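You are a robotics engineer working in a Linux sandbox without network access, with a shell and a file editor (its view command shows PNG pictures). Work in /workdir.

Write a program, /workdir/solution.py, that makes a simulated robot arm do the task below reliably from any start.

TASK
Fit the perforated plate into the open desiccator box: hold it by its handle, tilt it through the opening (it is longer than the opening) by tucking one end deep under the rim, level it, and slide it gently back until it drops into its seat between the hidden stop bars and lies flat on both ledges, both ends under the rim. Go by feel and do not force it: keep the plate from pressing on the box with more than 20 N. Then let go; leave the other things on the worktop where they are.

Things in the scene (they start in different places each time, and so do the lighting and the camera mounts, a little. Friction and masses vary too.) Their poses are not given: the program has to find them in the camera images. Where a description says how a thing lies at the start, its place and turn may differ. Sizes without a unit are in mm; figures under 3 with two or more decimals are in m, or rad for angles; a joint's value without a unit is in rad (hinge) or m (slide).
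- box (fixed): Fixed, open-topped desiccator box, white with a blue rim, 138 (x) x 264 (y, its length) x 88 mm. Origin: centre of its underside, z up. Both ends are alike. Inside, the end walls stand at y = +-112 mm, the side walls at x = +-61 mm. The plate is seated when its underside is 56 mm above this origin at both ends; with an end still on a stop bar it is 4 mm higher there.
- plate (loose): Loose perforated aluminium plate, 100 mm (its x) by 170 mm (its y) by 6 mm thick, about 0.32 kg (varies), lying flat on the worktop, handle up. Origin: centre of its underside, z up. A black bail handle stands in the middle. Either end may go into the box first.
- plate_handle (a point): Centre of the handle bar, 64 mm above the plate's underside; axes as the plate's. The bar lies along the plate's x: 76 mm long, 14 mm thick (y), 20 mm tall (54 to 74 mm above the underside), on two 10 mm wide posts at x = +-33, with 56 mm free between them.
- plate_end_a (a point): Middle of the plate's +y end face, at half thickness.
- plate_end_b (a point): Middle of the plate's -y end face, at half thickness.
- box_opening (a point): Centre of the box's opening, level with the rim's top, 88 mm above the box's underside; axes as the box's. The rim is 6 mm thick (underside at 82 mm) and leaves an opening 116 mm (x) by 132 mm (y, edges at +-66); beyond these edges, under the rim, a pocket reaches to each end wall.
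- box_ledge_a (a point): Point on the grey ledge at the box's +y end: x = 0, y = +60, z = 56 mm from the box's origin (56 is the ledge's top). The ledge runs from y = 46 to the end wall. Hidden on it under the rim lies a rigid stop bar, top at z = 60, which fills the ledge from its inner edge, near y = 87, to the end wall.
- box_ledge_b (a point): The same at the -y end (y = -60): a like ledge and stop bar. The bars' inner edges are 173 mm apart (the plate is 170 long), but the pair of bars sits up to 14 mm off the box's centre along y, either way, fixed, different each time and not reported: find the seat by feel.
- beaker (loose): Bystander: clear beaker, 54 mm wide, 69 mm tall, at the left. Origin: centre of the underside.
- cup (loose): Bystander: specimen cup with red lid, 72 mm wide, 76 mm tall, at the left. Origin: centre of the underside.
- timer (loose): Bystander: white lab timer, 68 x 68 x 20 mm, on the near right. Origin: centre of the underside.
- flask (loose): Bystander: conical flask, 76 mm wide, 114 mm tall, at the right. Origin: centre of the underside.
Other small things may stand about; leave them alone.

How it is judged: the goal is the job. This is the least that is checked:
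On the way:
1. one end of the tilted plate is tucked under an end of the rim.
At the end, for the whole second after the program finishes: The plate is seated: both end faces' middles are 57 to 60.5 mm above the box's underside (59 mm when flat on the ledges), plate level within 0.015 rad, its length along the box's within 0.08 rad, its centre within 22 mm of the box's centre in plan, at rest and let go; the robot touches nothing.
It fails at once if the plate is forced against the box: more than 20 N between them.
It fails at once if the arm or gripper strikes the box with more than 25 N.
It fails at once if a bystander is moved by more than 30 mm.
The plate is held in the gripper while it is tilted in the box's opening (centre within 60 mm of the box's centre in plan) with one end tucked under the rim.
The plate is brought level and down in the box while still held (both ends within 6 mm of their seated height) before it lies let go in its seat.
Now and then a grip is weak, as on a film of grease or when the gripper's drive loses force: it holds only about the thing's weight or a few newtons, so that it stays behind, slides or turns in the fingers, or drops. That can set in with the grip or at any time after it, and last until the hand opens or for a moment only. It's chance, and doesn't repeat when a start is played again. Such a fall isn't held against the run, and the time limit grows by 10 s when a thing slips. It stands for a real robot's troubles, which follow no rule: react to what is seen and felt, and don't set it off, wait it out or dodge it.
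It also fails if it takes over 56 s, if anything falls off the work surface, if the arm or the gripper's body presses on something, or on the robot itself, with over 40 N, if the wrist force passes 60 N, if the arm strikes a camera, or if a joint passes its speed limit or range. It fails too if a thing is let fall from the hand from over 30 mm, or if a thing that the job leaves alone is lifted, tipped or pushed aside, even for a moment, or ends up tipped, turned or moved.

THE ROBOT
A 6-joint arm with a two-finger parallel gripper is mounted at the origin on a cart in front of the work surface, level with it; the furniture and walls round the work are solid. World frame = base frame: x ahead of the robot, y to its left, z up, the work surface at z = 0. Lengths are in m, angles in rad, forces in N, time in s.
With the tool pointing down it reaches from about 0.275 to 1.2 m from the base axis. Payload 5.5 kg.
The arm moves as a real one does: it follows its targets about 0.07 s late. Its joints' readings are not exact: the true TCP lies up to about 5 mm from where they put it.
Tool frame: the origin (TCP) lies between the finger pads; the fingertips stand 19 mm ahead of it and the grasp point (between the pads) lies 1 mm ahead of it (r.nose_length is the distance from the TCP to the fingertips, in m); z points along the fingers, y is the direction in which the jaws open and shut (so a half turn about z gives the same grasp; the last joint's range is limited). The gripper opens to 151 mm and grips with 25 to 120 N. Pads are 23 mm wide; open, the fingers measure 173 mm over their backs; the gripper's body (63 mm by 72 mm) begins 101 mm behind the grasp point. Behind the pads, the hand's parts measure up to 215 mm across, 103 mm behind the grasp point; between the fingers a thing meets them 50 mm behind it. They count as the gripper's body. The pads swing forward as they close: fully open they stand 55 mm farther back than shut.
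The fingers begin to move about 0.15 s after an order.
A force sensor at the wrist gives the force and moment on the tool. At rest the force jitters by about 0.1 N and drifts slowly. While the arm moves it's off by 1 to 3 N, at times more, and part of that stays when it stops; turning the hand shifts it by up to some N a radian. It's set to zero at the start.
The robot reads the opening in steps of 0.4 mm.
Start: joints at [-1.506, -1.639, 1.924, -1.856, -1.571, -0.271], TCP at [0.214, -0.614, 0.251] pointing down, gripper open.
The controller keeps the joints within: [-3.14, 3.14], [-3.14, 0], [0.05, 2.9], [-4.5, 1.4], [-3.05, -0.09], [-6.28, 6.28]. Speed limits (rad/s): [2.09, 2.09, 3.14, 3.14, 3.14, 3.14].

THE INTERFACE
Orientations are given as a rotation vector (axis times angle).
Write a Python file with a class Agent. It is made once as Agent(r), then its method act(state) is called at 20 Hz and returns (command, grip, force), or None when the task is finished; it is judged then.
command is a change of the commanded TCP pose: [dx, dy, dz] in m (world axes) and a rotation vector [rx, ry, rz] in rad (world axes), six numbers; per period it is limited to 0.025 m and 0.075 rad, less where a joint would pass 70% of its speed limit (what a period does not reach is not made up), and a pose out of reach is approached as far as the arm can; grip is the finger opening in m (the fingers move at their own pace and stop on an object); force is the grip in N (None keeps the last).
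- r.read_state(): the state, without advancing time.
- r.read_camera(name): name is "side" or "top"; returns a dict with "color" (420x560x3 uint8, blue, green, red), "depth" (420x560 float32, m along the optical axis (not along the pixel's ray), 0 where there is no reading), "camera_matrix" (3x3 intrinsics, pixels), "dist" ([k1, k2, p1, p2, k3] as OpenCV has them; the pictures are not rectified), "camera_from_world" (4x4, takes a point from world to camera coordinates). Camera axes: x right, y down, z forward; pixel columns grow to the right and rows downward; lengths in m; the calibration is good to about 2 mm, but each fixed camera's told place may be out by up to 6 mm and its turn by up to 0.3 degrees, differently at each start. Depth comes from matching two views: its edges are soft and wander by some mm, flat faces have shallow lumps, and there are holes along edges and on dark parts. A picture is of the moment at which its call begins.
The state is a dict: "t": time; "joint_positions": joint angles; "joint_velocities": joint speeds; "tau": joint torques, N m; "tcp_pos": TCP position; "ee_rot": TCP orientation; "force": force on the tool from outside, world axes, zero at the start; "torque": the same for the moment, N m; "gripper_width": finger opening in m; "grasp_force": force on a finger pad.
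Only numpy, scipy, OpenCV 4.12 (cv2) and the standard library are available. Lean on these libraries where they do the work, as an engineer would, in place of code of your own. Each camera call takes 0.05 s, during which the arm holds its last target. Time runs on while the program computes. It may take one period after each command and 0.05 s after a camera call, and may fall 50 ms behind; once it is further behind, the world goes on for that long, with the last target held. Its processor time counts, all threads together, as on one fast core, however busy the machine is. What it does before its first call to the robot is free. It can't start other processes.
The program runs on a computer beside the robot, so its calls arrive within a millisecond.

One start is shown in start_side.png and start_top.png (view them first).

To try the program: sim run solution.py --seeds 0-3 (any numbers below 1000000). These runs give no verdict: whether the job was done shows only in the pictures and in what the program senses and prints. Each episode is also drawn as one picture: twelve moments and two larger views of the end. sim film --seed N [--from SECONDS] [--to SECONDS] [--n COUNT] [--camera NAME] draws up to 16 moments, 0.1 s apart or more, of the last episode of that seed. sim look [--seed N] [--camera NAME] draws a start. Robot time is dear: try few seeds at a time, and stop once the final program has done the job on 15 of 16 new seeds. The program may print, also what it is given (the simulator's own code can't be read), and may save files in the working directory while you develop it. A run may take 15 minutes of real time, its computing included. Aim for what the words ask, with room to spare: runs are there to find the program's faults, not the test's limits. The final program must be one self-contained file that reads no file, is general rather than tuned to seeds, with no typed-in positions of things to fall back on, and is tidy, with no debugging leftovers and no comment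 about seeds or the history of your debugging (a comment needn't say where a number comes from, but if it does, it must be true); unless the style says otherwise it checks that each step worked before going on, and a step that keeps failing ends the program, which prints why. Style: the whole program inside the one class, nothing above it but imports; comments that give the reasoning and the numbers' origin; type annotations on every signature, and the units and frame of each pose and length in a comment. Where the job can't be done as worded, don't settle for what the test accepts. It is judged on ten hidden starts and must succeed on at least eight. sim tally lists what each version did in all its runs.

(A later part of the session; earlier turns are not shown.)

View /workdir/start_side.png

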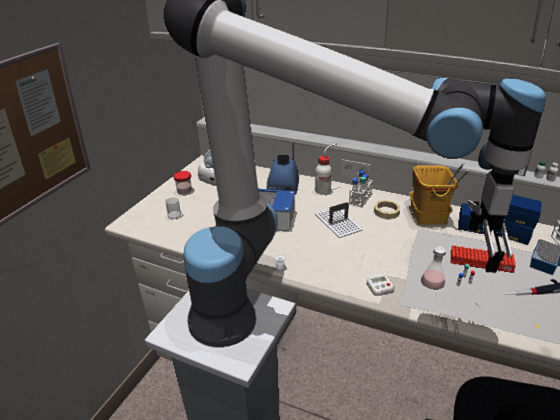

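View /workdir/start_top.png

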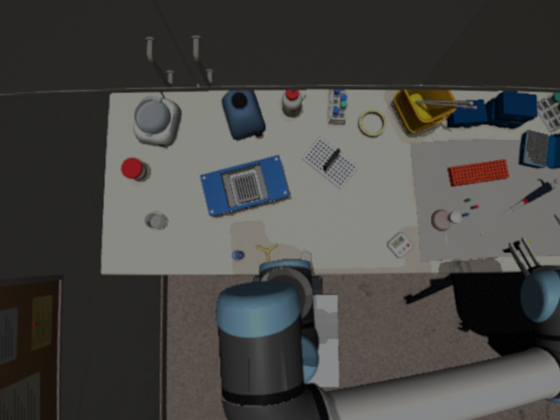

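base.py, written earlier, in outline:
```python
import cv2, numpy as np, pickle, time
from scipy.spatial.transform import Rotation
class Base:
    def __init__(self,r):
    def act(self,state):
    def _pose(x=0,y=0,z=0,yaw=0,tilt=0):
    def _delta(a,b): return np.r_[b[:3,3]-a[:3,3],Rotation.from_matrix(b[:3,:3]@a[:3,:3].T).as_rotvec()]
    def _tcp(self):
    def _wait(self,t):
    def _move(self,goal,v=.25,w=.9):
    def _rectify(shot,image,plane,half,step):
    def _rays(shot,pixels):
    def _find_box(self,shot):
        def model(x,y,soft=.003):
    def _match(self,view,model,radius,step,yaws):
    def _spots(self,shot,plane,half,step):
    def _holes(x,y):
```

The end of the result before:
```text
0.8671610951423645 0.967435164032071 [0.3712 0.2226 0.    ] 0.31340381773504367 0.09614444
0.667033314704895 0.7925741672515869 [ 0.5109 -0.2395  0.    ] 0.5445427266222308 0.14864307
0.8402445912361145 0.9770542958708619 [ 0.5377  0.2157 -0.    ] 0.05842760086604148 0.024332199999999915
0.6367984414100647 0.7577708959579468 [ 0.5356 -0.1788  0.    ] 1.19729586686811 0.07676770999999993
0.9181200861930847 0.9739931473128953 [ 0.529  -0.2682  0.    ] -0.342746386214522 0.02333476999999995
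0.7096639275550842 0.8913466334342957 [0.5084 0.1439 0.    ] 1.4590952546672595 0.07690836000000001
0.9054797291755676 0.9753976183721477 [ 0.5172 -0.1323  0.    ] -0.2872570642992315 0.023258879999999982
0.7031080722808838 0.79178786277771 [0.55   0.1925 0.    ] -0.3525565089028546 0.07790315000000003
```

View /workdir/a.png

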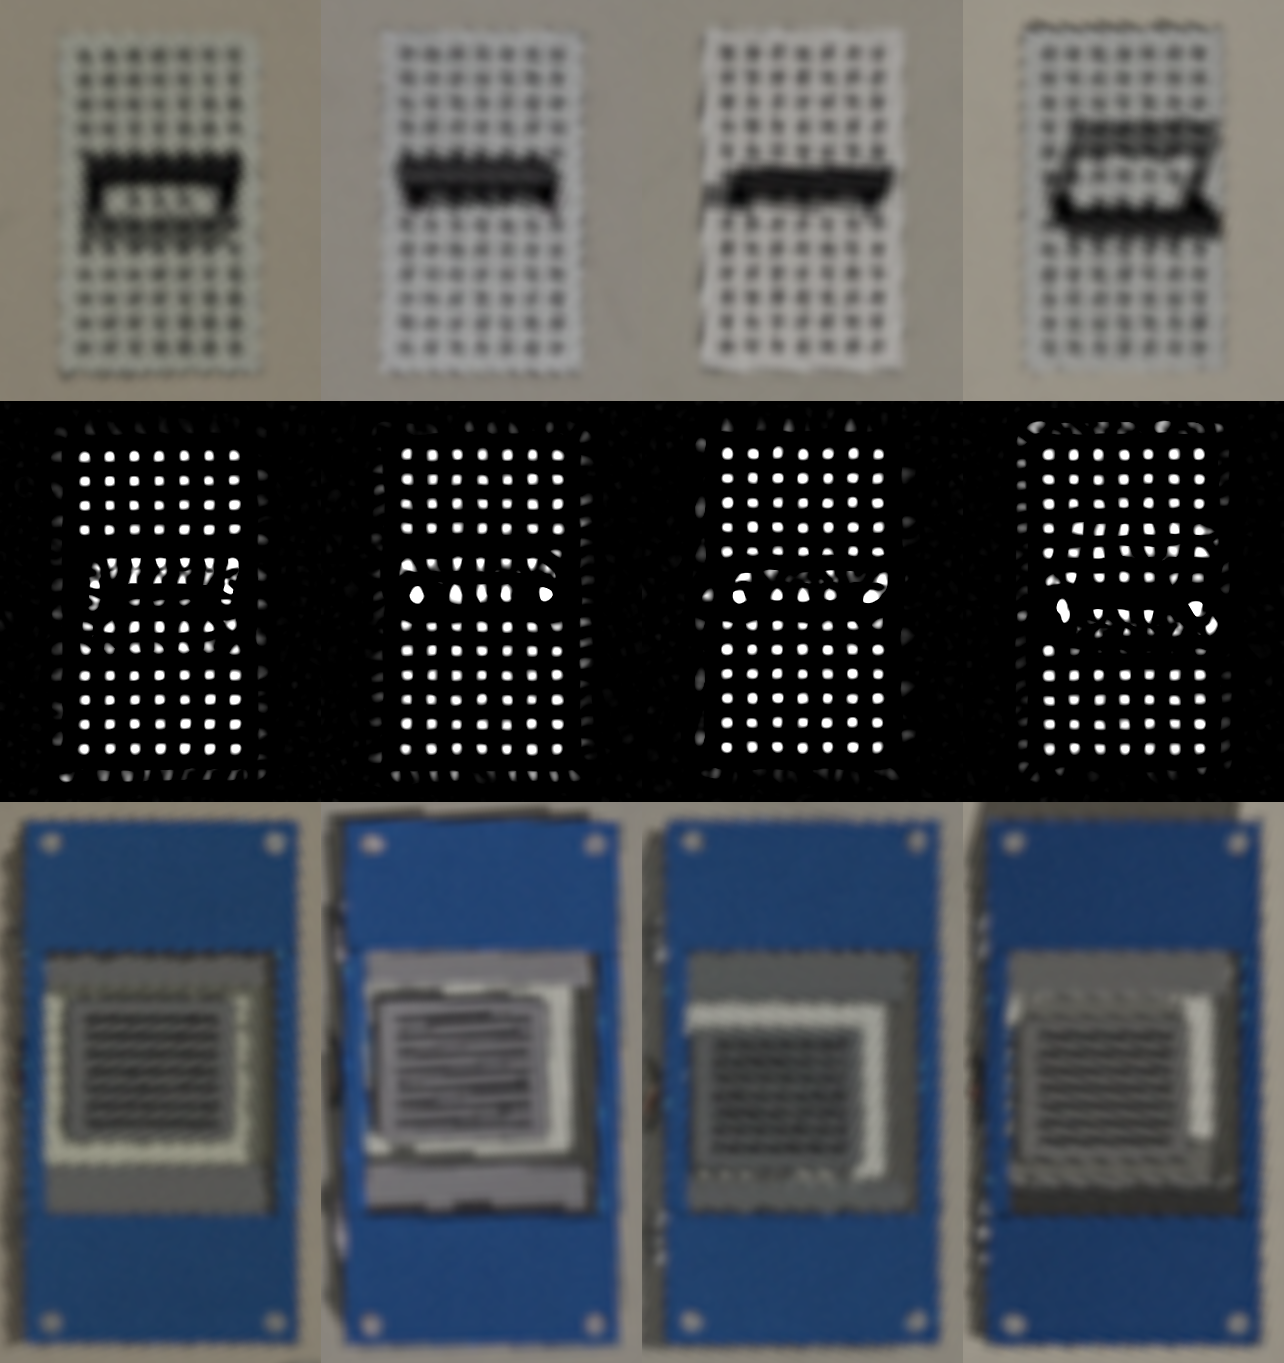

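```bash
cd /workdir; cp base.py exp.py; cat >> exp.py <<'E'
class Agent(Base):
    def snap(s,n):
        for c in('top','side'): s.shots[c+n]=dict(s.r.read_camera(c),tcp=s._tcp())
    def _run(s):
        s.snap('0');c=s.shots['top0'];B=s._find_box(c)[2];P=s._find_plate(c)[2]
        G=s._pose(z=.060,tilt=np.pi)
        if (P@G)[:3,0]@s.target[:3,0]<0:P=P@s._pose(yaw=np.pi)
        if B[:3,0]@P[:3,0]<0:B=B@s._pose(yaw=np.pi)
        s.tag='go';yield from s._move(P@s._pose(z=.1)@G);yield from s._wait(.3)
        s.tag='down';yield from s._move(P@G,.1);yield from s._wait(.5)
        s.tag='close';s.grip=0;yield from s._wait(1.5);s.snap('1')
        s.tag='lift0';yield from s._move(P@s._pose(z=.006)@G,.008);yield from s._wait(.4)
        s.tag='lift';yield from s._move(P@s._pose(z=.11)@G,.1);yield from s._wait(.5);s.snap('2')
        s.tag='carry';yield from s._move(B@s._pose(z=.11)@G);yield from s._move(B@s._pose(z=.096)@G);yield from s._wait(.5)
        s.tag='touch';f0=s.state['force'][2]
        for i in range(80):
            if s.state['force'][2]-f0>5:break
            yield s._pose(z=-.0002)@s.target
        s.tag='hold';yield from s._wait(.5);s.snap('3')
        s.tag='up'
        for i in range(15): yield s._pose(z=.0001)@s.target
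        yield from s._move(B@s._pose(z=.14)@G);yield from s._wait(.4)
        s.tag='tilt';yield from s._move(B@s._pose(z=.14,tilt=.35)@G,w=.4);yield from s._wait(.5);s.snap('4')
        s.tag='tilt2';yield from s._move(B@s._pose(z=.14,tilt=-.35)@G,w=.4);yield from s._wait(.5);s.snap('5')
        s.tag='slow';yield from s._move(B@s._pose(y=.05,z=.14,tilt=-.35)@G,.02);yield from s._wait(.5)
E
sim run exp.py --seeds 0-3
cat > p.py <<'E'
from base import *
import glob
np.set_printoptions(precision=2,suppress=True,linewidth=200)
b=Base(None);rows=[]
for k,f in enumerate(sorted(glob.glob('data/exp*'))):
    log,sh=pickle.load(open(f,'rb'))
    rows.append(np.hstack([b._rectify(c,c['color'],c['tcp']@b._pose(z=.054,tilt=np.pi),(.08,.13),.0009) for c in [sh[a+n] for a in('top','side') for n in '12345']]))
    if k==1:
      for i,(tag,s,T) in enumerate(log):
        if i%3==0 or tag in('touch','hold','close','lift0'): print(tag,'%.2f'%s['t'],s['tcp_pos']*1e3,(T[:3,3]-s['tcp_pos'])*1e3,s['force'],s['torque']*10,'%.1f %.0f'%(s['gripper_width']*1e3,s['grasp_force']))
cv2.imwrite('a.png',np.vstack(rows))
E
python3 p.py
```

View /workdir/a.png

```text
seed 0: stopped at 21.03 s: the arm or the gripper's body pressed on something with over 40 N (arm wrist2 on under_lamp_c0) (21.03 s, 0.07 s of it while the program computed)
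  peaks (forces smoothed over 0.04 s; joint_speed as a share of its limit): {'wrist_N': 13.49, 'joint_speed': 0.58}
seed 1: ran (23.47 s, 0.07 s of it while the program computed)
  peaks (forces smoothed over 0.04 s; joint_speed as a share of its limit): {'wrist_N': 14.74, 'joint_speed': 0.53}
seed 2: ran (24.43 s, 0.08 s of it while the program computed)
  peaks (forces smoothed over 0.04 s; joint_speed as a share of its limit): {'wrist_N': 13.57, 'joint_speed': 0.41}
seed 3: ran (23.28 s, 0.08 s of it while the program computed)
  peaks (forces smoothed over 0.04 s; joint_speed as a share of its limit): {'wrist_N': 13.67, 'joint_speed': 0.56}
seed 0 drawn, picture: /workdir/pics/film_8_0.png
seed 1 drawn, picture: /workdir/pics/film_8_1.png
seed 2 drawn, picture: /workdir/pics/film_8_2.png
seed 3 drawn, picture: /workdir/pics/film_8_3.png
4 run
 0.00 [ 214.19 -613.71  251.01] [0. 0. 0.] [0. 0. 0.] [-0.07  0.01  0.06] 150.9 0
go 0.33 [ 215.94 -611.38  250.51] [ 2.53  3.45 -0.71] [-1.08 -0.98  0.27] [-1.54  1.33  0.08] 150.9 0
go 0.48 [ 224.96 -599.1   247.84] [ 5.53  7.45 -1.45] [-0.51 -1.73  0.12] [-1.36  1.12  0.02] 134.2 0
go 0.63 [ 241.07 -577.42  243.4 ] [ 7.96 10.86 -2.25] [-0.58 -0.8   0.84] [-1.18  1.05  0.01] 109.6 0
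go 0.78 [ 262.98 -547.84  237.22] [ 9.89 13.53 -2.83] [-0.87 -0.5  -1.3 ] [-1.03  0.6   0.02] 80.7 0
go 0.93 [ 289.44 -512.08  229.75] [11.34 15.54 -3.26] [-0.45 -0.72  0.05] [-0.6   0.39 -0.03] 60.1 0
go 1.08 [ 319.23 -471.81  221.34] [12.31 16.91 -3.56] [ 0.14 -1.   -1.5 ] [-0.47  0.14 -0.02] 60.1 0
go 1.23 [ 351.12 -428.68  212.32] [12.82 17.61 -3.71] [-0.48  0.26  0.32] [-0.14 -0.02  0.02] 60.1 0
go 1.38 [ 383.88 -384.34  203.04] [12.85 17.66 -3.72] [-0.39 -0.39  0.55] [ 0.05 -0.27  0.04] 60.1 0
go 1.53 [ 416.32 -340.47  193.89] [12.41 17.07 -3.64] [-0.08 -0.99 -0.42] [ 0.41 -0.33 -0.  ] 60.1 0
go 1.68 [ 447.14 -298.64  185.1 ] [11.53 15.77 -3.32] [1.49 0.26 0.35] [ 0.66 -0.63 -0.  ] 60.1 0
go 1.83 [ 475.21 -260.59  177.13] [10.15 13.84 -2.91] [ 0.25 -1.01  0.04] [ 0.84 -0.71 -0.03] 60.1 0
go 1.98 [ 499.27 -227.92  170.29] [ 8.29 11.23 -2.36] [ 0.87  0.15 -0.26] [ 1.11 -1.01  0.02] 60.1 0
go 2.13 [ 518.13 -202.33  164.92] [ 5.94  7.97 -1.66] [ 0.14 -0.   -0.01] [ 1.23 -1.09  0.01] 60.1 0
go 2.28 [ 530.55 -185.47  161.44] [ 3.09  4.06 -0.89] [ 0.99  0.71 -0.3 ] [ 1.53 -1.34 -0.02] 60.1 0
go 2.43 [ 535.38 -178.89  159.98] [0.2  0.1  0.02] [ 0.73  0.1  -0.21] [ 1.14 -0.97 -0.02] 60.1 0
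go 2.58 [ 535.59 -178.74  159.98] [-0.01 -0.06  0.02] [-0.   -0.55 -0.54] [ 0.07 -0.26 -0.12] 60.1 0
down 2.73 [ 535.6  -178.79  159.92] [-0.02  0.   -0.64] [ 0.26 -0.33  0.19] [ 0.11 -0.23  0.09] 60.1 0
down 2.88 [ 535.8  -178.94  154.64] [-0.22  0.15 -5.04] [-0.05 -0.64  0.71] [ 0.16 -0.43 -0.01] 60.1 0
down 3.03 [ 535.69 -178.87  139.55] [-0.12  0.08 -7.73] [-0.1  -0.53  0.05] [ 0.09 -0.4   0.12] 60.1 0
down 3.18 [ 535.68 -178.86  118.95] [-0.11  0.07 -8.95] [-0.02 -0.18 -0.22] [ 0.15 -0.27  0.06] 60.1 0
down 3.33 [ 535.59 -178.8    96.63] [-0.01  0.01 -8.45] [ 0.4  -0.96 -0.43] [ 0.16 -0.4   0.01] 60.1 0
down 3.48 [ 535.49 -178.73   76.77] [ 0.09 -0.06 -6.37] [ 0.2  -0.03 -0.55] [ 0.13 -0.2  -0.04] 60.1 0
down 3.63 [ 535.38 -178.67   63.45] [ 0.19 -0.13 -2.72] [ 0.26 -0.49 -1.49] [ 0.08 -0.17  0.13] 60.1 0
down 3.78 [ 535.38 -178.67   59.79] [ 0.19 -0.12  0.21] [-0.14 -0.3  -0.24] [ 0.1  -0.36 -0.04] 60.1 0
down 3.93 [ 535.56 -178.79   59.97] [ 0.01 -0.    0.03] [ 0.02 -0.08 -0.1 ] [ 0.1  -0.14  0.07] 60.1 0
down 4.08 [ 535.57 -178.79   60.  ] [0.01 0.   0.  ] [-0.14 -0.17 -0.27] [ 0.05 -0.34  0.01] 60.1 0
close 4.23 [ 535.57 -178.79   60.  ] [ 0.01 -0.    0.  ] [-0.17 -0.18 -0.04] [ 0.02 -0.19 -0.04] 60.1 0
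close 4.28 [ 535.57 -178.79   60.  ] [0.01 0.   0.  ] [-0.26  0.07 -0.15] [ 0.08 -0.31 -0.09] 60.1 0
close 4.33 [ 535.57 -178.79   60.  ] [ 0.01 -0.   -0.  ] [-0.36 -0.1  -0.29] [ 0.17 -0.36 -0.08] 60.1 0
close 4.38 [ 535.57 -178.79   60.  ] [ 0.  0. -0.] [-0.04 -0.2  -0.39] [-0.07 -0.26  0.06] 53.8 0
close 4.43 [ 535.57 -178.79   60.  ] [ 0. -0.  0.] [-0.09 -0.31 -0.27] [ 0.24 -0.24  0.02] 45.6 0
close 4.48 [ 535.57 -178.79   59.99] [ 0.01 -0.    0.01] [-0.06 -0.11 -0.26] [ 0.17 -0.16  0.12] 37.8 0
close 4.53 [ 535.56 -178.79   59.99] [ 0.01 -0.    0.01] [-0.25 -0.25 -0.23] [ 0.13 -0.24 -0.07] 29.6 0
close 4.58 [ 535.57 -178.79   60.  ] [ 0.01 -0.    0.  ] [-0.18 -0.22 -0.21] [ 0.1  -0.27  0.14] 21.8 0
close 4.63 [ 535.59 -178.81   60.01] [-0.02  0.01 -0.01] [ 7.31 -2.21  8.54] [ -3.24 -14.89   0.63] 13.6 7
close 4.68 [ 536.13 -179.18   60.62] [-0.56  0.38 -0.62] [-0.62  0.72  6.57] [3.18 1.12 0.25] 11.3 81
close 4.73 [ 536.12 -179.17   60.6 ] [-0.54  0.38 -0.6 ] [-0.91  0.38  7.84] [1.96 1.   0.26] 11.3 81
close 4.78 [ 536.12 -179.16   60.6 ] [-0.54  0.37 -0.6 ] [-0.53  0.24  7.75] [1.97 0.81 0.4 ] 11.3 81
close 4.83 [ 536.12 -179.17   60.59] [-0.54  0.38 -0.59] [-0.67  0.38  7.65] [1.95 0.78 0.26] 11.3 81
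close 4.88 [ 536.12 -179.17   60.6 ] [-0.55  0.38 -0.6 ] [-0.83  0.19  7.89] [1.98 0.8  0.33] 11.3 81
close 4.93 [ 536.11 -179.16   60.59] [-0.54  0.37 -0.59] [-0.73  0.36  7.7 ] [1.81 0.84 0.41] 11.3 81
close 4.98 [ 536.11 -179.16   60.59] [-0.54  0.37 -0.59] [-0.8   0.5   7.59] [1.8  0.84 0.24] 11.3 81
close 5.03 [ 536.12 -179.17   60.6 ] [-0.54  0.38 -0.6 ] [-0.64  0.47  7.67] [1.97 0.78 0.32] 11.3 81
close 5.08 [ 536.11 -179.17   60.59] [-0.54  0.37 -0.59] [-0.74  0.2   7.69] [1.83 0.82 0.4 ] 11.3 81
close 5.13 [ 536.12 -179.16   60.6 ] [-0.55  0.37 -0.6 ] [-0.63  0.22  7.74] [1.92 0.69 0.34] 11.3 81
close 5.18 [ 536.12 -179.17   60.6 ] [-0.54  0.38 -0.6 ] [-0.7   0.48  7.6 ] [1.89 0.85 0.4 ] 11.3 81
close 5.23 [ 536.12 -179.17   60.6 ] [-0.54  0.38 -0.6 ] [-0.67  0.46  7.68] [1.86 0.75 0.39] 11.3 81
close 5.28 [ 536.12 -179.17   60.59] [-0.54  0.38 -0.59] [-0.52  0.33  7.53] [1.91 0.7  0.23] 11.3 81
close 5.33 [ 536.11 -179.17   60.59] [-0.54  0.38 -0.59] [-0.52  0.48  7.72] [1.89 0.8  0.42] 11.3 81
close 5.38 [ 536.11 -179.17   60.6 ] [-0.54  0.37 -0.6 ] [-0.63  0.31  7.67] [1.93 0.82 0.41] 11.3 81
close 5.43 [ 536.12 -179.17   60.6 ] [-0.54  0.38 -0.6 ] [-0.77  0.38  7.76] [1.88 0.82 0.27] 11.3 81
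close 5.48 [ 536.12 -179.17   60.6 ] [-0.54  0.38 -0.6 ] [-0.7   0.21  7.75] [1.96 0.92 0.31] 11.3 81
close 5.53 [ 536.12 -179.17   60.6 ] [-0.54  0.38 -0.6 ] [-0.6   0.57  7.76] [1.89 0.78 0.29] 11.3 81
close 5.58 [ 536.12 -179.17   60.6 ] [-0.54  0.37 -0.6 ] [-0.68  0.45  7.74] [1.94 0.82 0.42] 11.3 81
close 5.63 [ 536.12 -179.16   60.59] [-0.54  0.37 -0.59] [-0.61  0.25  7.73] [1.93 0.73 0.39] 11.3 81
close 5.68 [ 536.12 -179.16   60.6 ] [-0.55  0.37 -0.6 ] [-0.71  0.39  7.65] [1.99 0.87 0.31] 11.3 81
lift0 5.83 [ 536.11 -179.17   60.6 ] [-0.54  0.37 -0.53] [-0.08 -0.03  6.74] [ 0.87 -0.88  0.37] 11.3 81
lift0 5.88 [ 536.1  -179.16   60.63] [-0.53  0.37 -0.37] [ 1.56 -0.7   2.8 ] [-3.15 -7.16  0.22] 10.9 80
lift0 5.93 [ 536.01 -179.1    60.66] [-0.43  0.31 -0.11] [ 1.06 -0.55  0.64] [-2.81 -5.42  0.08] 10.9 80
lift0 5.98 [ 535.79 -178.95   60.72] [-0.21  0.16  0.21] [ 0.22 -0.21 -1.56] [-1.59 -3.59 -0.01] 10.9 80
lift0 6.03 [ 535.55 -178.77   60.86] [ 0.03 -0.02  0.53] [ 0.07 -0.15 -2.61] [-0.8  -1.88 -0.09] 10.9 80
lift0 6.08 [ 535.44 -178.69   61.17] [ 0.14 -0.1   0.73] [-0.21 -0.11 -3.87] [ 0.06 -0.2  -0.17] 10.9 80
lift0 6.13 [ 535.35 -178.63   61.57] [ 0.23 -0.16  0.87] [-0.01 -0.06 -3.55] [-0.03 -0.22 -0.05] 10.9 80
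lift0 6.18 [ 535.33 -178.61   62.08] [ 0.25 -0.18  0.92] [ 0.16 -0.19 -3.43] [-0.21 -0.3   0.1 ] 10.9 80
lift0 6.23 [ 535.32 -178.61   62.63] [ 0.25 -0.18  0.93] [-0.27 -0.27 -3.45] [-0.11 -0.18 -0.03] 10.9 80
lift0 6.28 [ 535.33 -178.62   63.19] [ 0.25 -0.18  0.91] [ 0.18 -0.12 -3.48] [-0.21 -0.3   0.03] 10.9 80
lift0 6.33 [ 535.34 -178.61   63.73] [ 0.24 -0.18  0.87] [-0.02 -0.24 -3.66] [-0.12 -0.26  0.06] 10.9 80
lift0 6.38 [ 535.33 -178.62   64.25] [ 0.24 -0.17  0.81] [ 0.17 -0.16 -3.44] [-0.15 -0.28 -0.07] 10.9 80
lift0 6.43 [ 535.34 -178.62   64.71] [ 0.24 -0.17  0.73] [ 0.13 -0.24 -3.46] [-0.2  -0.35  0.01] 10.9 80
lift0 6.48 [ 535.34 -178.63   65.11] [ 0.24 -0.16  0.64] [-0.06 -0.16 -3.2 ] [-0.17 -0.37 -0.07] 10.9 80
lift0 6.53 [ 535.35 -178.63   65.43] [ 0.22 -0.16  0.51] [-0.16 -0.14 -3.08] [-0.2  -0.31 -0.  ] 10.9 80
lift0 6.58 [ 535.38 -178.65   65.64] [ 0.2  -0.14  0.36] [ 0.04 -0.06 -3.23] [-0.2  -0.33  0.09] 10.9 80
lift0 6.63 [ 535.36 -178.64   65.74] [ 0.22 -0.16  0.26] [ 0.29  0.11 -3.3 ] [-0.21 -0.25  0.03] 10.9 80
lift0 6.68 [ 535.34 -178.63   65.76] [ 0.23 -0.16  0.24] [-0.09  0.02 -3.35] [-0.16 -0.27 -0.04] 10.9 80
lift0 6.73 [ 535.34 -178.63   65.75] [ 0.23 -0.17  0.25] [ 0.25 -0.04 -3.36] [-0.2  -0.27  0.03] 10.9 80
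lift0 6.78 [ 535.33 -178.62   65.74] [ 0.25 -0.17  0.26] [ 0.09 -0.25 -3.23] [-0.3  -0.22 -0.02] 10.9 80
lift0 6.83 [ 535.33 -178.62   65.74] [ 0.24 -0.17  0.26] [-0.14 -0.04 -3.16] [-0.16 -0.29  0.05] 10.9 80
lift0 6.88 [ 535.33 -178.62   65.74] [ 0.24 -0.17  0.26] [ 0.06 -0.16 -3.32] [-0.15 -0.18  0.04] 10.9 80
lift0 6.93 [ 535.33 -178.62   65.74] [ 0.24 -0.17  0.26] [ 0.17  0.02 -3.11] [-0.16 -0.19 -0.  ] 10.9 80
lift0 6.98 [ 535.34 -178.62   65.74] [ 0.24 -0.17  0.26] [ 0.05  0.1  -3.37] [-0.12 -0.28  0.01] 10.9 80
lift 7.03 [ 535.31 -178.6    65.82] [ 0.27 -0.19  0.87] [-0.04 -0.23 -3.99] [-0.21 -0.18 -0.  ] 10.9 80
lift 7.18 [ 535.1  -178.47   70.82] [ 0.47 -0.32  5.06] [ 0.01 -0.12 -4.69] [-0.16 -0.15  0.05] 10.9 80
lift 7.33 [ 535.18 -178.51   85.14] [ 0.4  -0.28  7.82] [-0.61 -0.58 -3.81] [-0.16 -0.16  0.04] 10.9 80
lift 7.48 [ 535.28 -178.58  105.21] [ 0.3  -0.21  9.08] [ 0.35 -0.1  -3.71] [-0.14 -0.27 -0.06] 10.9 80
lift 7.63 [ 535.37 -178.64  127.34] [ 0.21 -0.15  8.88] [ 0.34  0.15 -3.51] [-0.16 -0.22  0.03] 10.9 80
lift 7.78 [ 535.45 -178.69  147.89] [ 0.13 -0.1   7.23] [-0.29 -0.83 -2.88] [-0.13 -0.35  0.03] 10.9 80
lift 7.93 [ 535.52 -178.75  163.22] [ 0.05 -0.04  4.13] [-0.14 -0.15 -2.15] [-0.12 -0.38 -0.02] 10.9 80
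lift 8.08 [ 535.58 -178.78  169.75] [-0.   -0.01  0.25] [ 0.19 -0.46 -2.76] [-0.12 -0.47 -0.13] 10.9 80
lift 8.23 [ 535.37 -178.64  169.75] [ 0.2  -0.15  0.25] [ 0.03 -0.26 -3.69] [-0.06 -0.23  0.02] 10.9 80
lift 8.38 [ 535.35 -178.63  169.69] [ 0.23 -0.17  0.31] [-0.11 -0.45 -3.55] [-0.05 -0.27  0.06] 10.9 80
lift 8.53 [ 535.35 -178.63  169.7 ] [ 0.23 -0.16  0.3 ] [ 0.11 -0.38 -3.55] [-0.23 -0.28 -0.01] 10.9 80
carry 8.78 [ 535.41 -174.62  169.71] [0.21 5.58 0.29] [-0.31 -2.11 -3.47] [-4.41 -0.23 -0.01] 10.9 80
carry 8.93 [ 535.54 -154.4   169.69] [ 0.23 12.01  0.31] [ 0.59 -2.42 -3.52] [-3.52 -0.16  0.12] 10.9 80
carry 9.08 [ 535.77 -119.5   169.7 ] [ 0.22 16.77  0.3 ] [ 0.63 -0.4  -3.84] [-2.49 -0.18  0.07] 10.9 80
carry 9.23 [536.05 -73.96 169.72] [ 0.2  19.98  0.28] [ 0.26 -0.68 -3.95] [-1.49 -0.26  0.03] 10.9 80
carry 9.38 [536.36 -21.69 169.74] [ 0.18 21.66  0.26] [-0.85 -0.97 -3.62] [-0.67 -0.31  0.09] 10.9 80
carry 9.53 [536.62  33.44 169.74] [ 0.23 21.79  0.26] [-0.38 -0.73 -2.5 ] [ 0.25 -0.12  0.13] 10.9 80
carry 9.68 [536.87  87.49 169.72] [ 0.26 20.4   0.28] [-0.17 -0.72 -2.62] [ 1.27 -0.22  0.05] 10.9 80
carry 9.83 [537.08 136.59 169.74] [ 0.3  17.45  0.26] [-0.29 -0.18 -3.34] [ 1.98 -0.24  0.12] 10.9 80
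carry 9.98 [537.24 176.86 169.73] [ 0.33 12.93  0.27] [-0.04 -0.11 -4.57] [ 2.97 -0.2   0.11] 10.9 80
carry 10.13 [537.35 204.38 169.71] [0.34 6.87 0.29] [-0.59  1.07 -3.17] [ 3.77 -0.12  0.15] 10.9 80
carry 10.28 [537.42 215.4  169.58] [ 0.29  0.27 -0.61] [-0.21  0.12 -2.62] [ 2.89 -0.25  0.01] 10.9 80
carry 10.43 [537.63 215.76 163.54] [ 0.08 -0.09 -3.91] [-0.81 -0.63 -3.51] [ 0.25 -0.3   0.15] 10.9 80
carry 10.58 [537.18 215.63 155.85] [0.53 0.04 0.15] [ 0.06 -0.55 -4.68] [ 0.19 -0.13  0.1 ] 10.9 80
carry 10.73 [537.39 215.65 155.62] [0.32 0.02 0.38] [ 0.08 -0.63 -3.63] [ 0.34 -0.39 -0.02] 10.9 80
carry 10.88 [537.43 215.65 155.69] [0.28 0.03 0.31] [-0.07 -0.69 -3.5 ] [ 0.18 -0.3   0.08] 10.9 80
carry 11.03 [537.43 215.66 155.69] [0.29 0.02 0.31] [-0.19 -0.51 -3.41] [ 0.28 -0.26  0.03] 10.9 80
touch 11.08 [537.43 215.66 155.67] [0.28 0.02 0.13] [ 0.13 -0.42 -3.55] [ 0.2  -0.33  0.11] 10.9 80
touch 11.13 [537.45 215.66 155.55] [0.26 0.02 0.05] [ 0.14 -0.48 -3.49] [ 0.24 -0.35  0.  ] 10.9 80
touch 11.18 [537.44 215.65 155.34] [0.27 0.02 0.06] [ 0.08 -0.26 -3.47] [ 0.29 -0.34 -0.  ] 10.9 80
touch 11.23 [537.43 215.66 155.14] [0.28 0.02 0.06] [-0.21 -0.81 -3.4 ] [ 0.26 -0.24 -0.06] 10.9 80
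touch 11.28 [537.43 215.66 154.93] [0.29 0.02 0.07] [-0.08 -0.61 -3.72] [ 0.28 -0.31  0.11] 10.9 80
touch 11.33 [537.43 215.66 154.73] [0.28 0.02 0.07] [-0.08 -0.53 -3.61] [ 0.29 -0.24 -0.02] 10.9 80
touch 11.38 [537.42 215.65 154.52] [0.3  0.02 0.08] [-0.21 -0.41 -3.47] [ 0.3 -0.2  0. ] 10.9 80
touch 11.43 [537.43 215.66 154.33] [0.29 0.02 0.07] [-0.1  -0.52 -3.56] [ 0.21 -0.36  0.  ] 10.9 80
touch 11.48 [537.43 215.65 154.13] [0.29 0.02 0.07] [-0.46 -0.66 -3.63] [ 0.32 -0.3  -0.01] 10.9 80
touch 11.53 [537.43 215.65 153.93] [0.28 0.02 0.07] [-0.34 -0.47 -3.59] [ 0.2  -0.43 -0.01] 10.9 80
touch 11.58 [537.42 215.65 153.72] [0.29 0.03 0.08] [-0.42 -0.46 -3.52] [ 0.25 -0.23  0.08] 10.9 80
touch 11.63 [537.42 215.66 153.53] [0.29 0.02 0.07] [-0.25 -0.56 -3.42] [ 0.29 -0.21  0.01] 10.9 80
touch 11.68 [537.43 215.66 153.34] [0.28 0.02 0.06] [-0.24 -0.53 -3.74] [ 0.26 -0.32  0.07] 10.9 80
touch 11.73 [537.43 215.65 153.13] [0.28 0.02 0.07] [-0.14 -0.48 -3.66] [ 0.29 -0.25 -0.05] 10.9 80
touch 11.78 [537.42 215.66 152.93] [0.29 0.02 0.07] [-0.49 -0.71 -3.64] [ 0.27 -0.28  0.1 ] 10.9 80
touch 11.83 [537.42 215.66 152.73] [0.29 0.02 0.07] [-0.29 -0.72 -3.66] [ 0.25 -0.25  0.01] 10.9 80
touch 11.88 [537.43 215.66 152.53] [0.29 0.02 0.07] [-0.05 -0.44 -3.37] [ 0.15 -0.3   0.03] 10.9 80
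touch 11.93 [537.43 215.66 152.33] [0.29 0.02 0.07] [ 0.16 -0.61 -3.69] [ 0.29 -0.3   0.07] 10.9 80
touch 11.98 [537.42 215.66 152.13] [0.29 0.02 0.07] [ 0.11 -0.36 -3.7 ] [ 0.24 -0.26  0.07] 10.9 80
touch 12.03 [537.43 215.65 151.94] [0.28 0.02 0.06] [-0.15 -0.63 -3.62] [ 0.25 -0.24  0.11] 10.9 80
touch 12.08 [537.43 215.65 151.73] [0.29 0.02 0.07] [-0.23 -0.49 -3.58] [ 0.18 -0.16  0.03] 10.9 80
touch 12.13 [537.43 215.65 151.53] [0.28 0.02 0.07] [-0.03 -0.51 -3.55] [ 0.21 -0.26 -0.01] 10.9 80
touch 12.18 [537.42 215.66 151.33] [0.29 0.02 0.07] [-0.32 -0.63 -3.46] [ 0.26 -0.28  0.07] 10.9 80
touch 12.23 [537.42 215.66 151.13] [0.29 0.02 0.07] [-0.29 -0.81 -3.39] [ 0.4  -0.41  0.13] 10.9 80
touch 12.28 [537.41 215.65 150.92] [0.3  0.02 0.08] [-0.11 -0.66 -3.44] [ 0.29 -0.36  0.06] 10.9 80
touch 12.33 [537.42 215.66 150.73] [0.29 0.02 0.07] [-0.01 -0.65 -3.54] [ 0.32 -0.27  0.09] 10.9 80
touch 12.38 [537.42 215.66 150.53] [0.29 0.02 0.07] [-0.13 -0.55 -3.44] [ 0.22 -0.29  0.11] 10.9 80
touch 12.43 [537.43 215.65 150.33] [0.29 0.02 0.07] [-0.11 -0.54 -3.66] [ 0.19 -0.32  0.02] 10.9 80
touch 12.48 [537.42 215.66 150.13] [0.29 0.02 0.07] [-0.17 -0.51 -3.56] [ 0.31 -0.23  0.01] 10.9 80
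touch 12.53 [537.42 215.65 149.93] [0.29 0.02 0.07] [-0.29 -0.47 -3.52] [ 0.25 -0.25  0.12] 10.9 80
touch 12.58 [537.43 215.65 149.74] [0.28 0.02 0.06] [-0.25 -0.64 -2.9 ] [ 0.36 -0.07  0.05] 10.9 80
touch 12.63 [537.48 215.66 149.59] [0.23 0.02 0.01] [-0.37 -0.69 -2.16] [ 0.48 -0.06  0.18] 10.9 80
touch 12.68 [537.53 215.66 149.45] [ 0.18  0.01 -0.05] [-0.42 -0.92 -1.69] [0.47 0.23 0.2 ] 10.9 80
touch 12.73 [537.58 215.68 149.31] [ 0.13 -0.01 -0.11] [-0.85 -0.7  -0.2 ] [1.37 0.74 0.13] 10.9 81
touch 12.78 [537.67 215.69 149.21] [ 0.05 -0.02 -0.21] [-1.15 -0.78  1.11] [1.54 1.56 0.06] 10.9 81
touch 12.83 [537.75 215.7  149.1 ] [-0.03 -0.03 -0.3 ] [-1.47 -0.84  2.42] [ 1.44  2.44 -0.09] 10.9 81
hold 12.88 [537.82 215.72 149.02] [-0.11 -0.04 -0.22] [-1.54 -0.62  3.09] [1.38 2.73 0.04] 10.9 81
hold 12.93 [537.87 215.72 149.02] [-0.15 -0.04 -0.22] [-1.49 -0.55  3.21] [1.4  2.79 0.01] 10.9 81
hold 12.98 [537.88 215.71 149.03] [-0.17 -0.04 -0.23] [-1.49 -0.66  3.16] [1.23 2.54 0.02] 10.9 81
hold 13.03 [537.88 215.72 149.03] [-0.16 -0.05 -0.23] [-1.46 -0.7   2.96] [ 1.28  2.51 -0.03] 10.9 81
hold 13.08 [537.88 215.72 149.04] [-0.17 -0.04 -0.24] [-1.51 -0.66  2.86] [ 1.25  2.27 -0.01] 10.9 81
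hold 13.13 [537.88 215.72 149.04] [-0.17 -0.05 -0.24] [-1.46 -0.72  3.03] [ 1.25  2.36 -0.05] 10.9 81
hold 13.18 [537.88 215.72 149.04] [-0.17 -0.04 -0.24] [-1.45 -0.69  3.02] [1.38 2.31 0.02] 10.9 81
hold 13.23 [537.88 215.71 149.04] [-0.17 -0.04 -0.24] [-1.49 -0.67  2.82] [1.34 2.19 0.03] 10.9 81
hold 13.28 [537.88 215.72 149.04] [-0.16 -0.05 -0.24] [-1.52 -0.82  3.05] [ 1.39  2.28 -0.07] 10.9 81
hold 13.33 [537.88 215.72 149.03] [-0.17 -0.04 -0.23] [-1.69 -0.65  2.86] [1.32 2.4  0.05] 10.9 81
up 13.53 [537.9  215.72 149.09] [-0.18 -0.05 -0.09] [ 0.56 -0.33 -0.1 ] [ 2.43 -5.14  0.14] 10.9 81
up 13.68 [537.79 215.7  149.23] [-0.08 -0.03  0.07] [ 0.39 -0.5  -0.98] [ 1.92 -3.32  0.07] 10.9 81
up 13.83 [537.64 215.69 149.39] [ 0.07 -0.01  0.21] [ 0.14 -0.36 -2.08] [ 1.57 -1.76 -0.12] 10.9 80
up 13.98 [537.53 215.68 149.59] [ 0.18 -0.    0.31] [-0.25 -0.35 -2.92] [ 1.09 -1.06 -0.03] 10.9 80
up 14.13 [537.45 215.66 149.81] [0.26 0.02 0.39] [-0.26 -0.41 -3.55] [ 0.3  -0.19  0.04] 10.9 80
up 14.28 [537.19 215.63 151.28] [0.52 0.05 4.19] [-0.02 -0.49 -5.55] [ 0.05 -0.09  0.05] 10.9 80
up 14.43 [537.12 215.62 165.9 ] [0.59 0.06 9.25] [ 0.28  0.02 -4.21] [ 0.22 -0.23  0.04] 10.9 80
up 14.58 [537.53 215.67 187.52] [0.18 0.01 7.31] [ 0.09 -0.95 -2.33] [ 0.32 -0.42  0.08] 10.9 80
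up 14.73 [537.87 215.7  199.66] [-0.15 -0.03  0.34] [-0.23 -0.27 -1.61] [ 0.32 -0.46  0.04] 10.9 80
up 14.88 [537.5  215.66 199.8 ] [0.22 0.01 0.2 ] [-0.5  -0.51 -3.62] [ 0.32 -0.03  0.01] 10.9 80
up 15.03 [537.44 215.66 199.68] [0.28 0.02 0.32] [-0.18 -0.54 -3.7 ] [ 0.22 -0.25  0.03] 10.9 80
tilt 15.18 [537.44 215.8  199.64] [0.23 0.58 0.23] [-0.   -1.32 -3.26] [-0.91 -0.57  0.11] 10.9 80
tilt 15.33 [537.34 217.85 199.19] [0.14 1.7  0.13] [ 0.09 -1.28 -3.76] [ 0.79 -0.35  0.09] 10.9 80
tilt 15.48 [537.08 222.09 198.53] [ 0.13  2.15 -0.05] [ 0.15 -0.8  -3.24] [ 4.87 -0.04  0.12] 10.9 80
tilt 15.63 [536.75 227.22 197.64] [ 0.16  2.09 -0.06] [ 0.52 -0.43 -2.8 ] [9.51 0.28 0.15] 10.9 80
tilt 15.78 [536.45 232.06 196.77] [0.21 1.56 0.05] [ 0.17 -0.16 -3.56] [13.61  0.61  0.07] 10.9 80
tilt 15.93 [536.23 235.43 196.18] [0.29 0.6  0.21] [-0.35  0.06 -3.31] [16.77  0.94 -0.03] 10.9 80
tilt 16.08 [536.22 236.4  195.92] [ 0.29 -0.18  0.45] [-0.11 -0.38 -3.67] [16.37  0.57  0.26] 10.9 80
tilt 16.23 [536.25 236.24 196.02] [ 0.26 -0.03  0.34] [ 0.12 -0.83 -3.27] [16.06  0.54  0.09] 10.9 80
tilt 16.38 [536.25 236.21 196.05] [0.26 0.01 0.31] [ 0.03 -0.7  -3.48] [16.06  0.57  0.02] 10.9 80
tilt2 16.63 [536.28 236.16 196.03] [ 0.24 -0.05  0.33] [-0.15 -0.56 -3.35] [16.3   0.59  0.11] 10.9 80
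tilt2 16.78 [536.26 235.49 195.96] [ 0.33 -0.76  0.4 ] [-0.07 -0.07 -3.67] [16.35  0.76  0.01] 10.9 80
tilt2 16.93 [536.38 233.25 195.95] [ 0.38 -1.31  0.41] [-0.17  0.59 -3.22] [14.48  0.58 -0.02] 10.9 80
tilt2 17.08 [536.58 229.76 195.98] [ 0.41 -1.69  0.38] [ 0.11  0.32 -2.95] [11.77  0.34  0.1 ] 10.9 80
tilt2 17.23 [536.82 225.37 196.  ] [ 0.44 -1.94  0.36] [ 0.22 -0.62 -3.63] [ 8.31  0.06 -0.02] 10.9 80
tilt2 17.38 [537.12 220.39 196.03] [ 0.44 -2.08  0.33] [-0.23 -0.77 -3.46] [ 4.28 -0.09 -0.01] 10.9 80
tilt2 17.53 [537.4  215.12 196.02] [ 0.47 -2.08  0.34] [-0.33 -0.84 -3.67] [-0.09 -0.14  0.03] 10.9 80
tilt2 17.68 [537.74 209.89 196.04] [ 0.43 -1.96  0.33] [ 0.43 -0.67 -2.85] [-4.36 -0.53 -0.03] 10.9 80
tilt2 17.83 [538.03 205.   196.04] [ 0.41 -1.72  0.32] [-0.3  -0.21 -3.41] [-8.21 -0.8   0.06] 10.9 80
tilt2 17.98 [538.3  200.77 196.03] [ 0.37 -1.36  0.33] [ 0.03 -1.11 -3.66] [-11.74  -1.01   0.02] 10.9 80
tilt2 18.13 [538.51 197.49 196.02] [ 0.32 -0.87  0.34] [ 0.15 -1.5  -3.38] [-14.47  -1.21  -0.06] 10.9 80
tilt2 18.28 [538.64 195.5  196.  ] [ 0.27 -0.26  0.37] [ 0.25 -1.15 -3.66] [-16.12  -1.15  -0.06] 10.9 80
tilt2 18.43 [538.71 194.99 196.02] [0.2  0.15 0.34] [ 0.24 -0.68 -3.4 ] [-15.62  -1.18   0.1 ] 10.9 80
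tilt2 18.58 [538.67 195.08 196.06] [0.24 0.05 0.3 ] [ 0.28 -0.87 -3.74] [-15.54  -1.12   0.06] 10.9 80
tilt2 18.73 [538.66 195.12 196.07] [0.25 0.02 0.29] [ 0.33 -0.5  -3.46] [-15.52  -1.23   0.03] 10.9 80
slow 18.98 [538.67 195.11 196.07] [ 0.25 -0.03  0.29] [ 0.15 -0.52 -3.45] [-15.48  -1.15   0.13] 10.9 80
slow 19.13 [538.68 194.66 196.06] [ 0.28 -0.39  0.3 ] [ 0.08 -0.31 -3.58] [-15.29  -1.13   0.08] 10.9 80
slow 19.28 [538.76 193.31 196.07] [ 0.31 -0.74  0.3 ] [-0.06 -0.67 -3.49] [-15.33  -1.09   0.04] 10.9 80
slow 19.43 [538.88 191.15 196.07] [ 0.32 -1.02  0.29] [-0.12 -0.69 -3.33] [-15.29  -1.14  -0.02] 10.9 80
slow 19.58 [539.05 188.32 196.07] [ 0.33 -1.26  0.29] [ 0.05 -0.43 -3.63] [-15.46  -1.17   0.05] 10.9 80
slow 19.73 [539.26 184.92 196.08] [ 0.33 -1.44  0.28] [-0.01 -0.48 -3.34] [-15.47  -1.09   0.09] 10.9 80
slow 19.88 [539.49 181.11 196.08] [ 0.34 -1.59  0.28] [ 0.02 -0.25 -3.57] [-15.54  -1.12   0.13] 10.9 80
slow 20.03 [539.73 176.97 196.08] [ 0.35 -1.69  0.28] [-0.33 -0.31 -3.44] [-15.42  -0.89   0.07] 10.9 80
slow 20.18 [539.98 172.65 196.08] [ 0.35 -1.74  0.28] [-0.11 -0.93 -3.79] [-15.46  -1.16   0.08] 10.9 80
slow 20.33 [540.24 168.25 196.08] [ 0.35 -1.73  0.29] [-0.49 -0.34 -3.61] [-15.6   -1.1   -0.12] 10.9 80
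slow 20.48 [540.5  163.91 196.08] [ 0.34 -1.68  0.28] [-0.23 -0.58 -3.6 ] [-15.61  -1.03  -0.08] 10.9 80
slow 20.63 [540.74 159.75 196.09] [ 0.34 -1.58  0.28] [ 0.01 -0.49 -3.83] [-15.81  -1.14   0.08] 10.9 80
slow 20.78 [540.97 155.87 196.09] [ 0.32 -1.43  0.28] [-0.32 -0.91 -3.55] [-15.88  -1.07   0.01] 10.9 80
slow 20.93 [541.17 152.42 196.09] [ 0.31 -1.23  0.28] [ 0.24 -0.61 -3.24] [-15.63  -1.14  -0.03] 10.9 80
slow 21.08 [541.34 149.51 196.08] [ 0.3  -0.99  0.28] [-0.37 -0.53 -3.53] [-15.71  -1.15  -0.04] 10.9 80
slow 21.23 [541.5  147.26 196.09] [ 0.26 -0.69  0.27] [ 0.05 -0.4  -3.6 ] [-15.82  -1.05  -0.05] 10.9 80
slow 21.38 [541.57 145.81 196.09] [ 0.25 -0.37  0.27] [-0.02 -0.64 -3.52] [-15.89  -1.2    0.09] 10.9 80
slow 21.53 [541.59 145.24 196.08] [ 0.24 -0.02  0.28] [-0.1  -0.69 -3.63] [-15.67  -1.14   0.03] 10.9 80
slow 21.68 [541.6  145.22 196.09] [0.24 0.   0.28] [ 0.01 -0.55 -3.57] [-15.61  -1.2   -0.  ] 10.9 80
slow 21.83 [541.59 145.22 196.08] [ 0.25 -0.    0.28] [-0.12 -0.69 -3.28] [-15.63  -1.21   0.1 ] 10.9 80
slow 21.98 [541.59 145.22 196.09] [0.24 0.   0.28] [ 0.02 -0.79 -3.43] [-15.64  -1.16   0.12] 10.9 80
```

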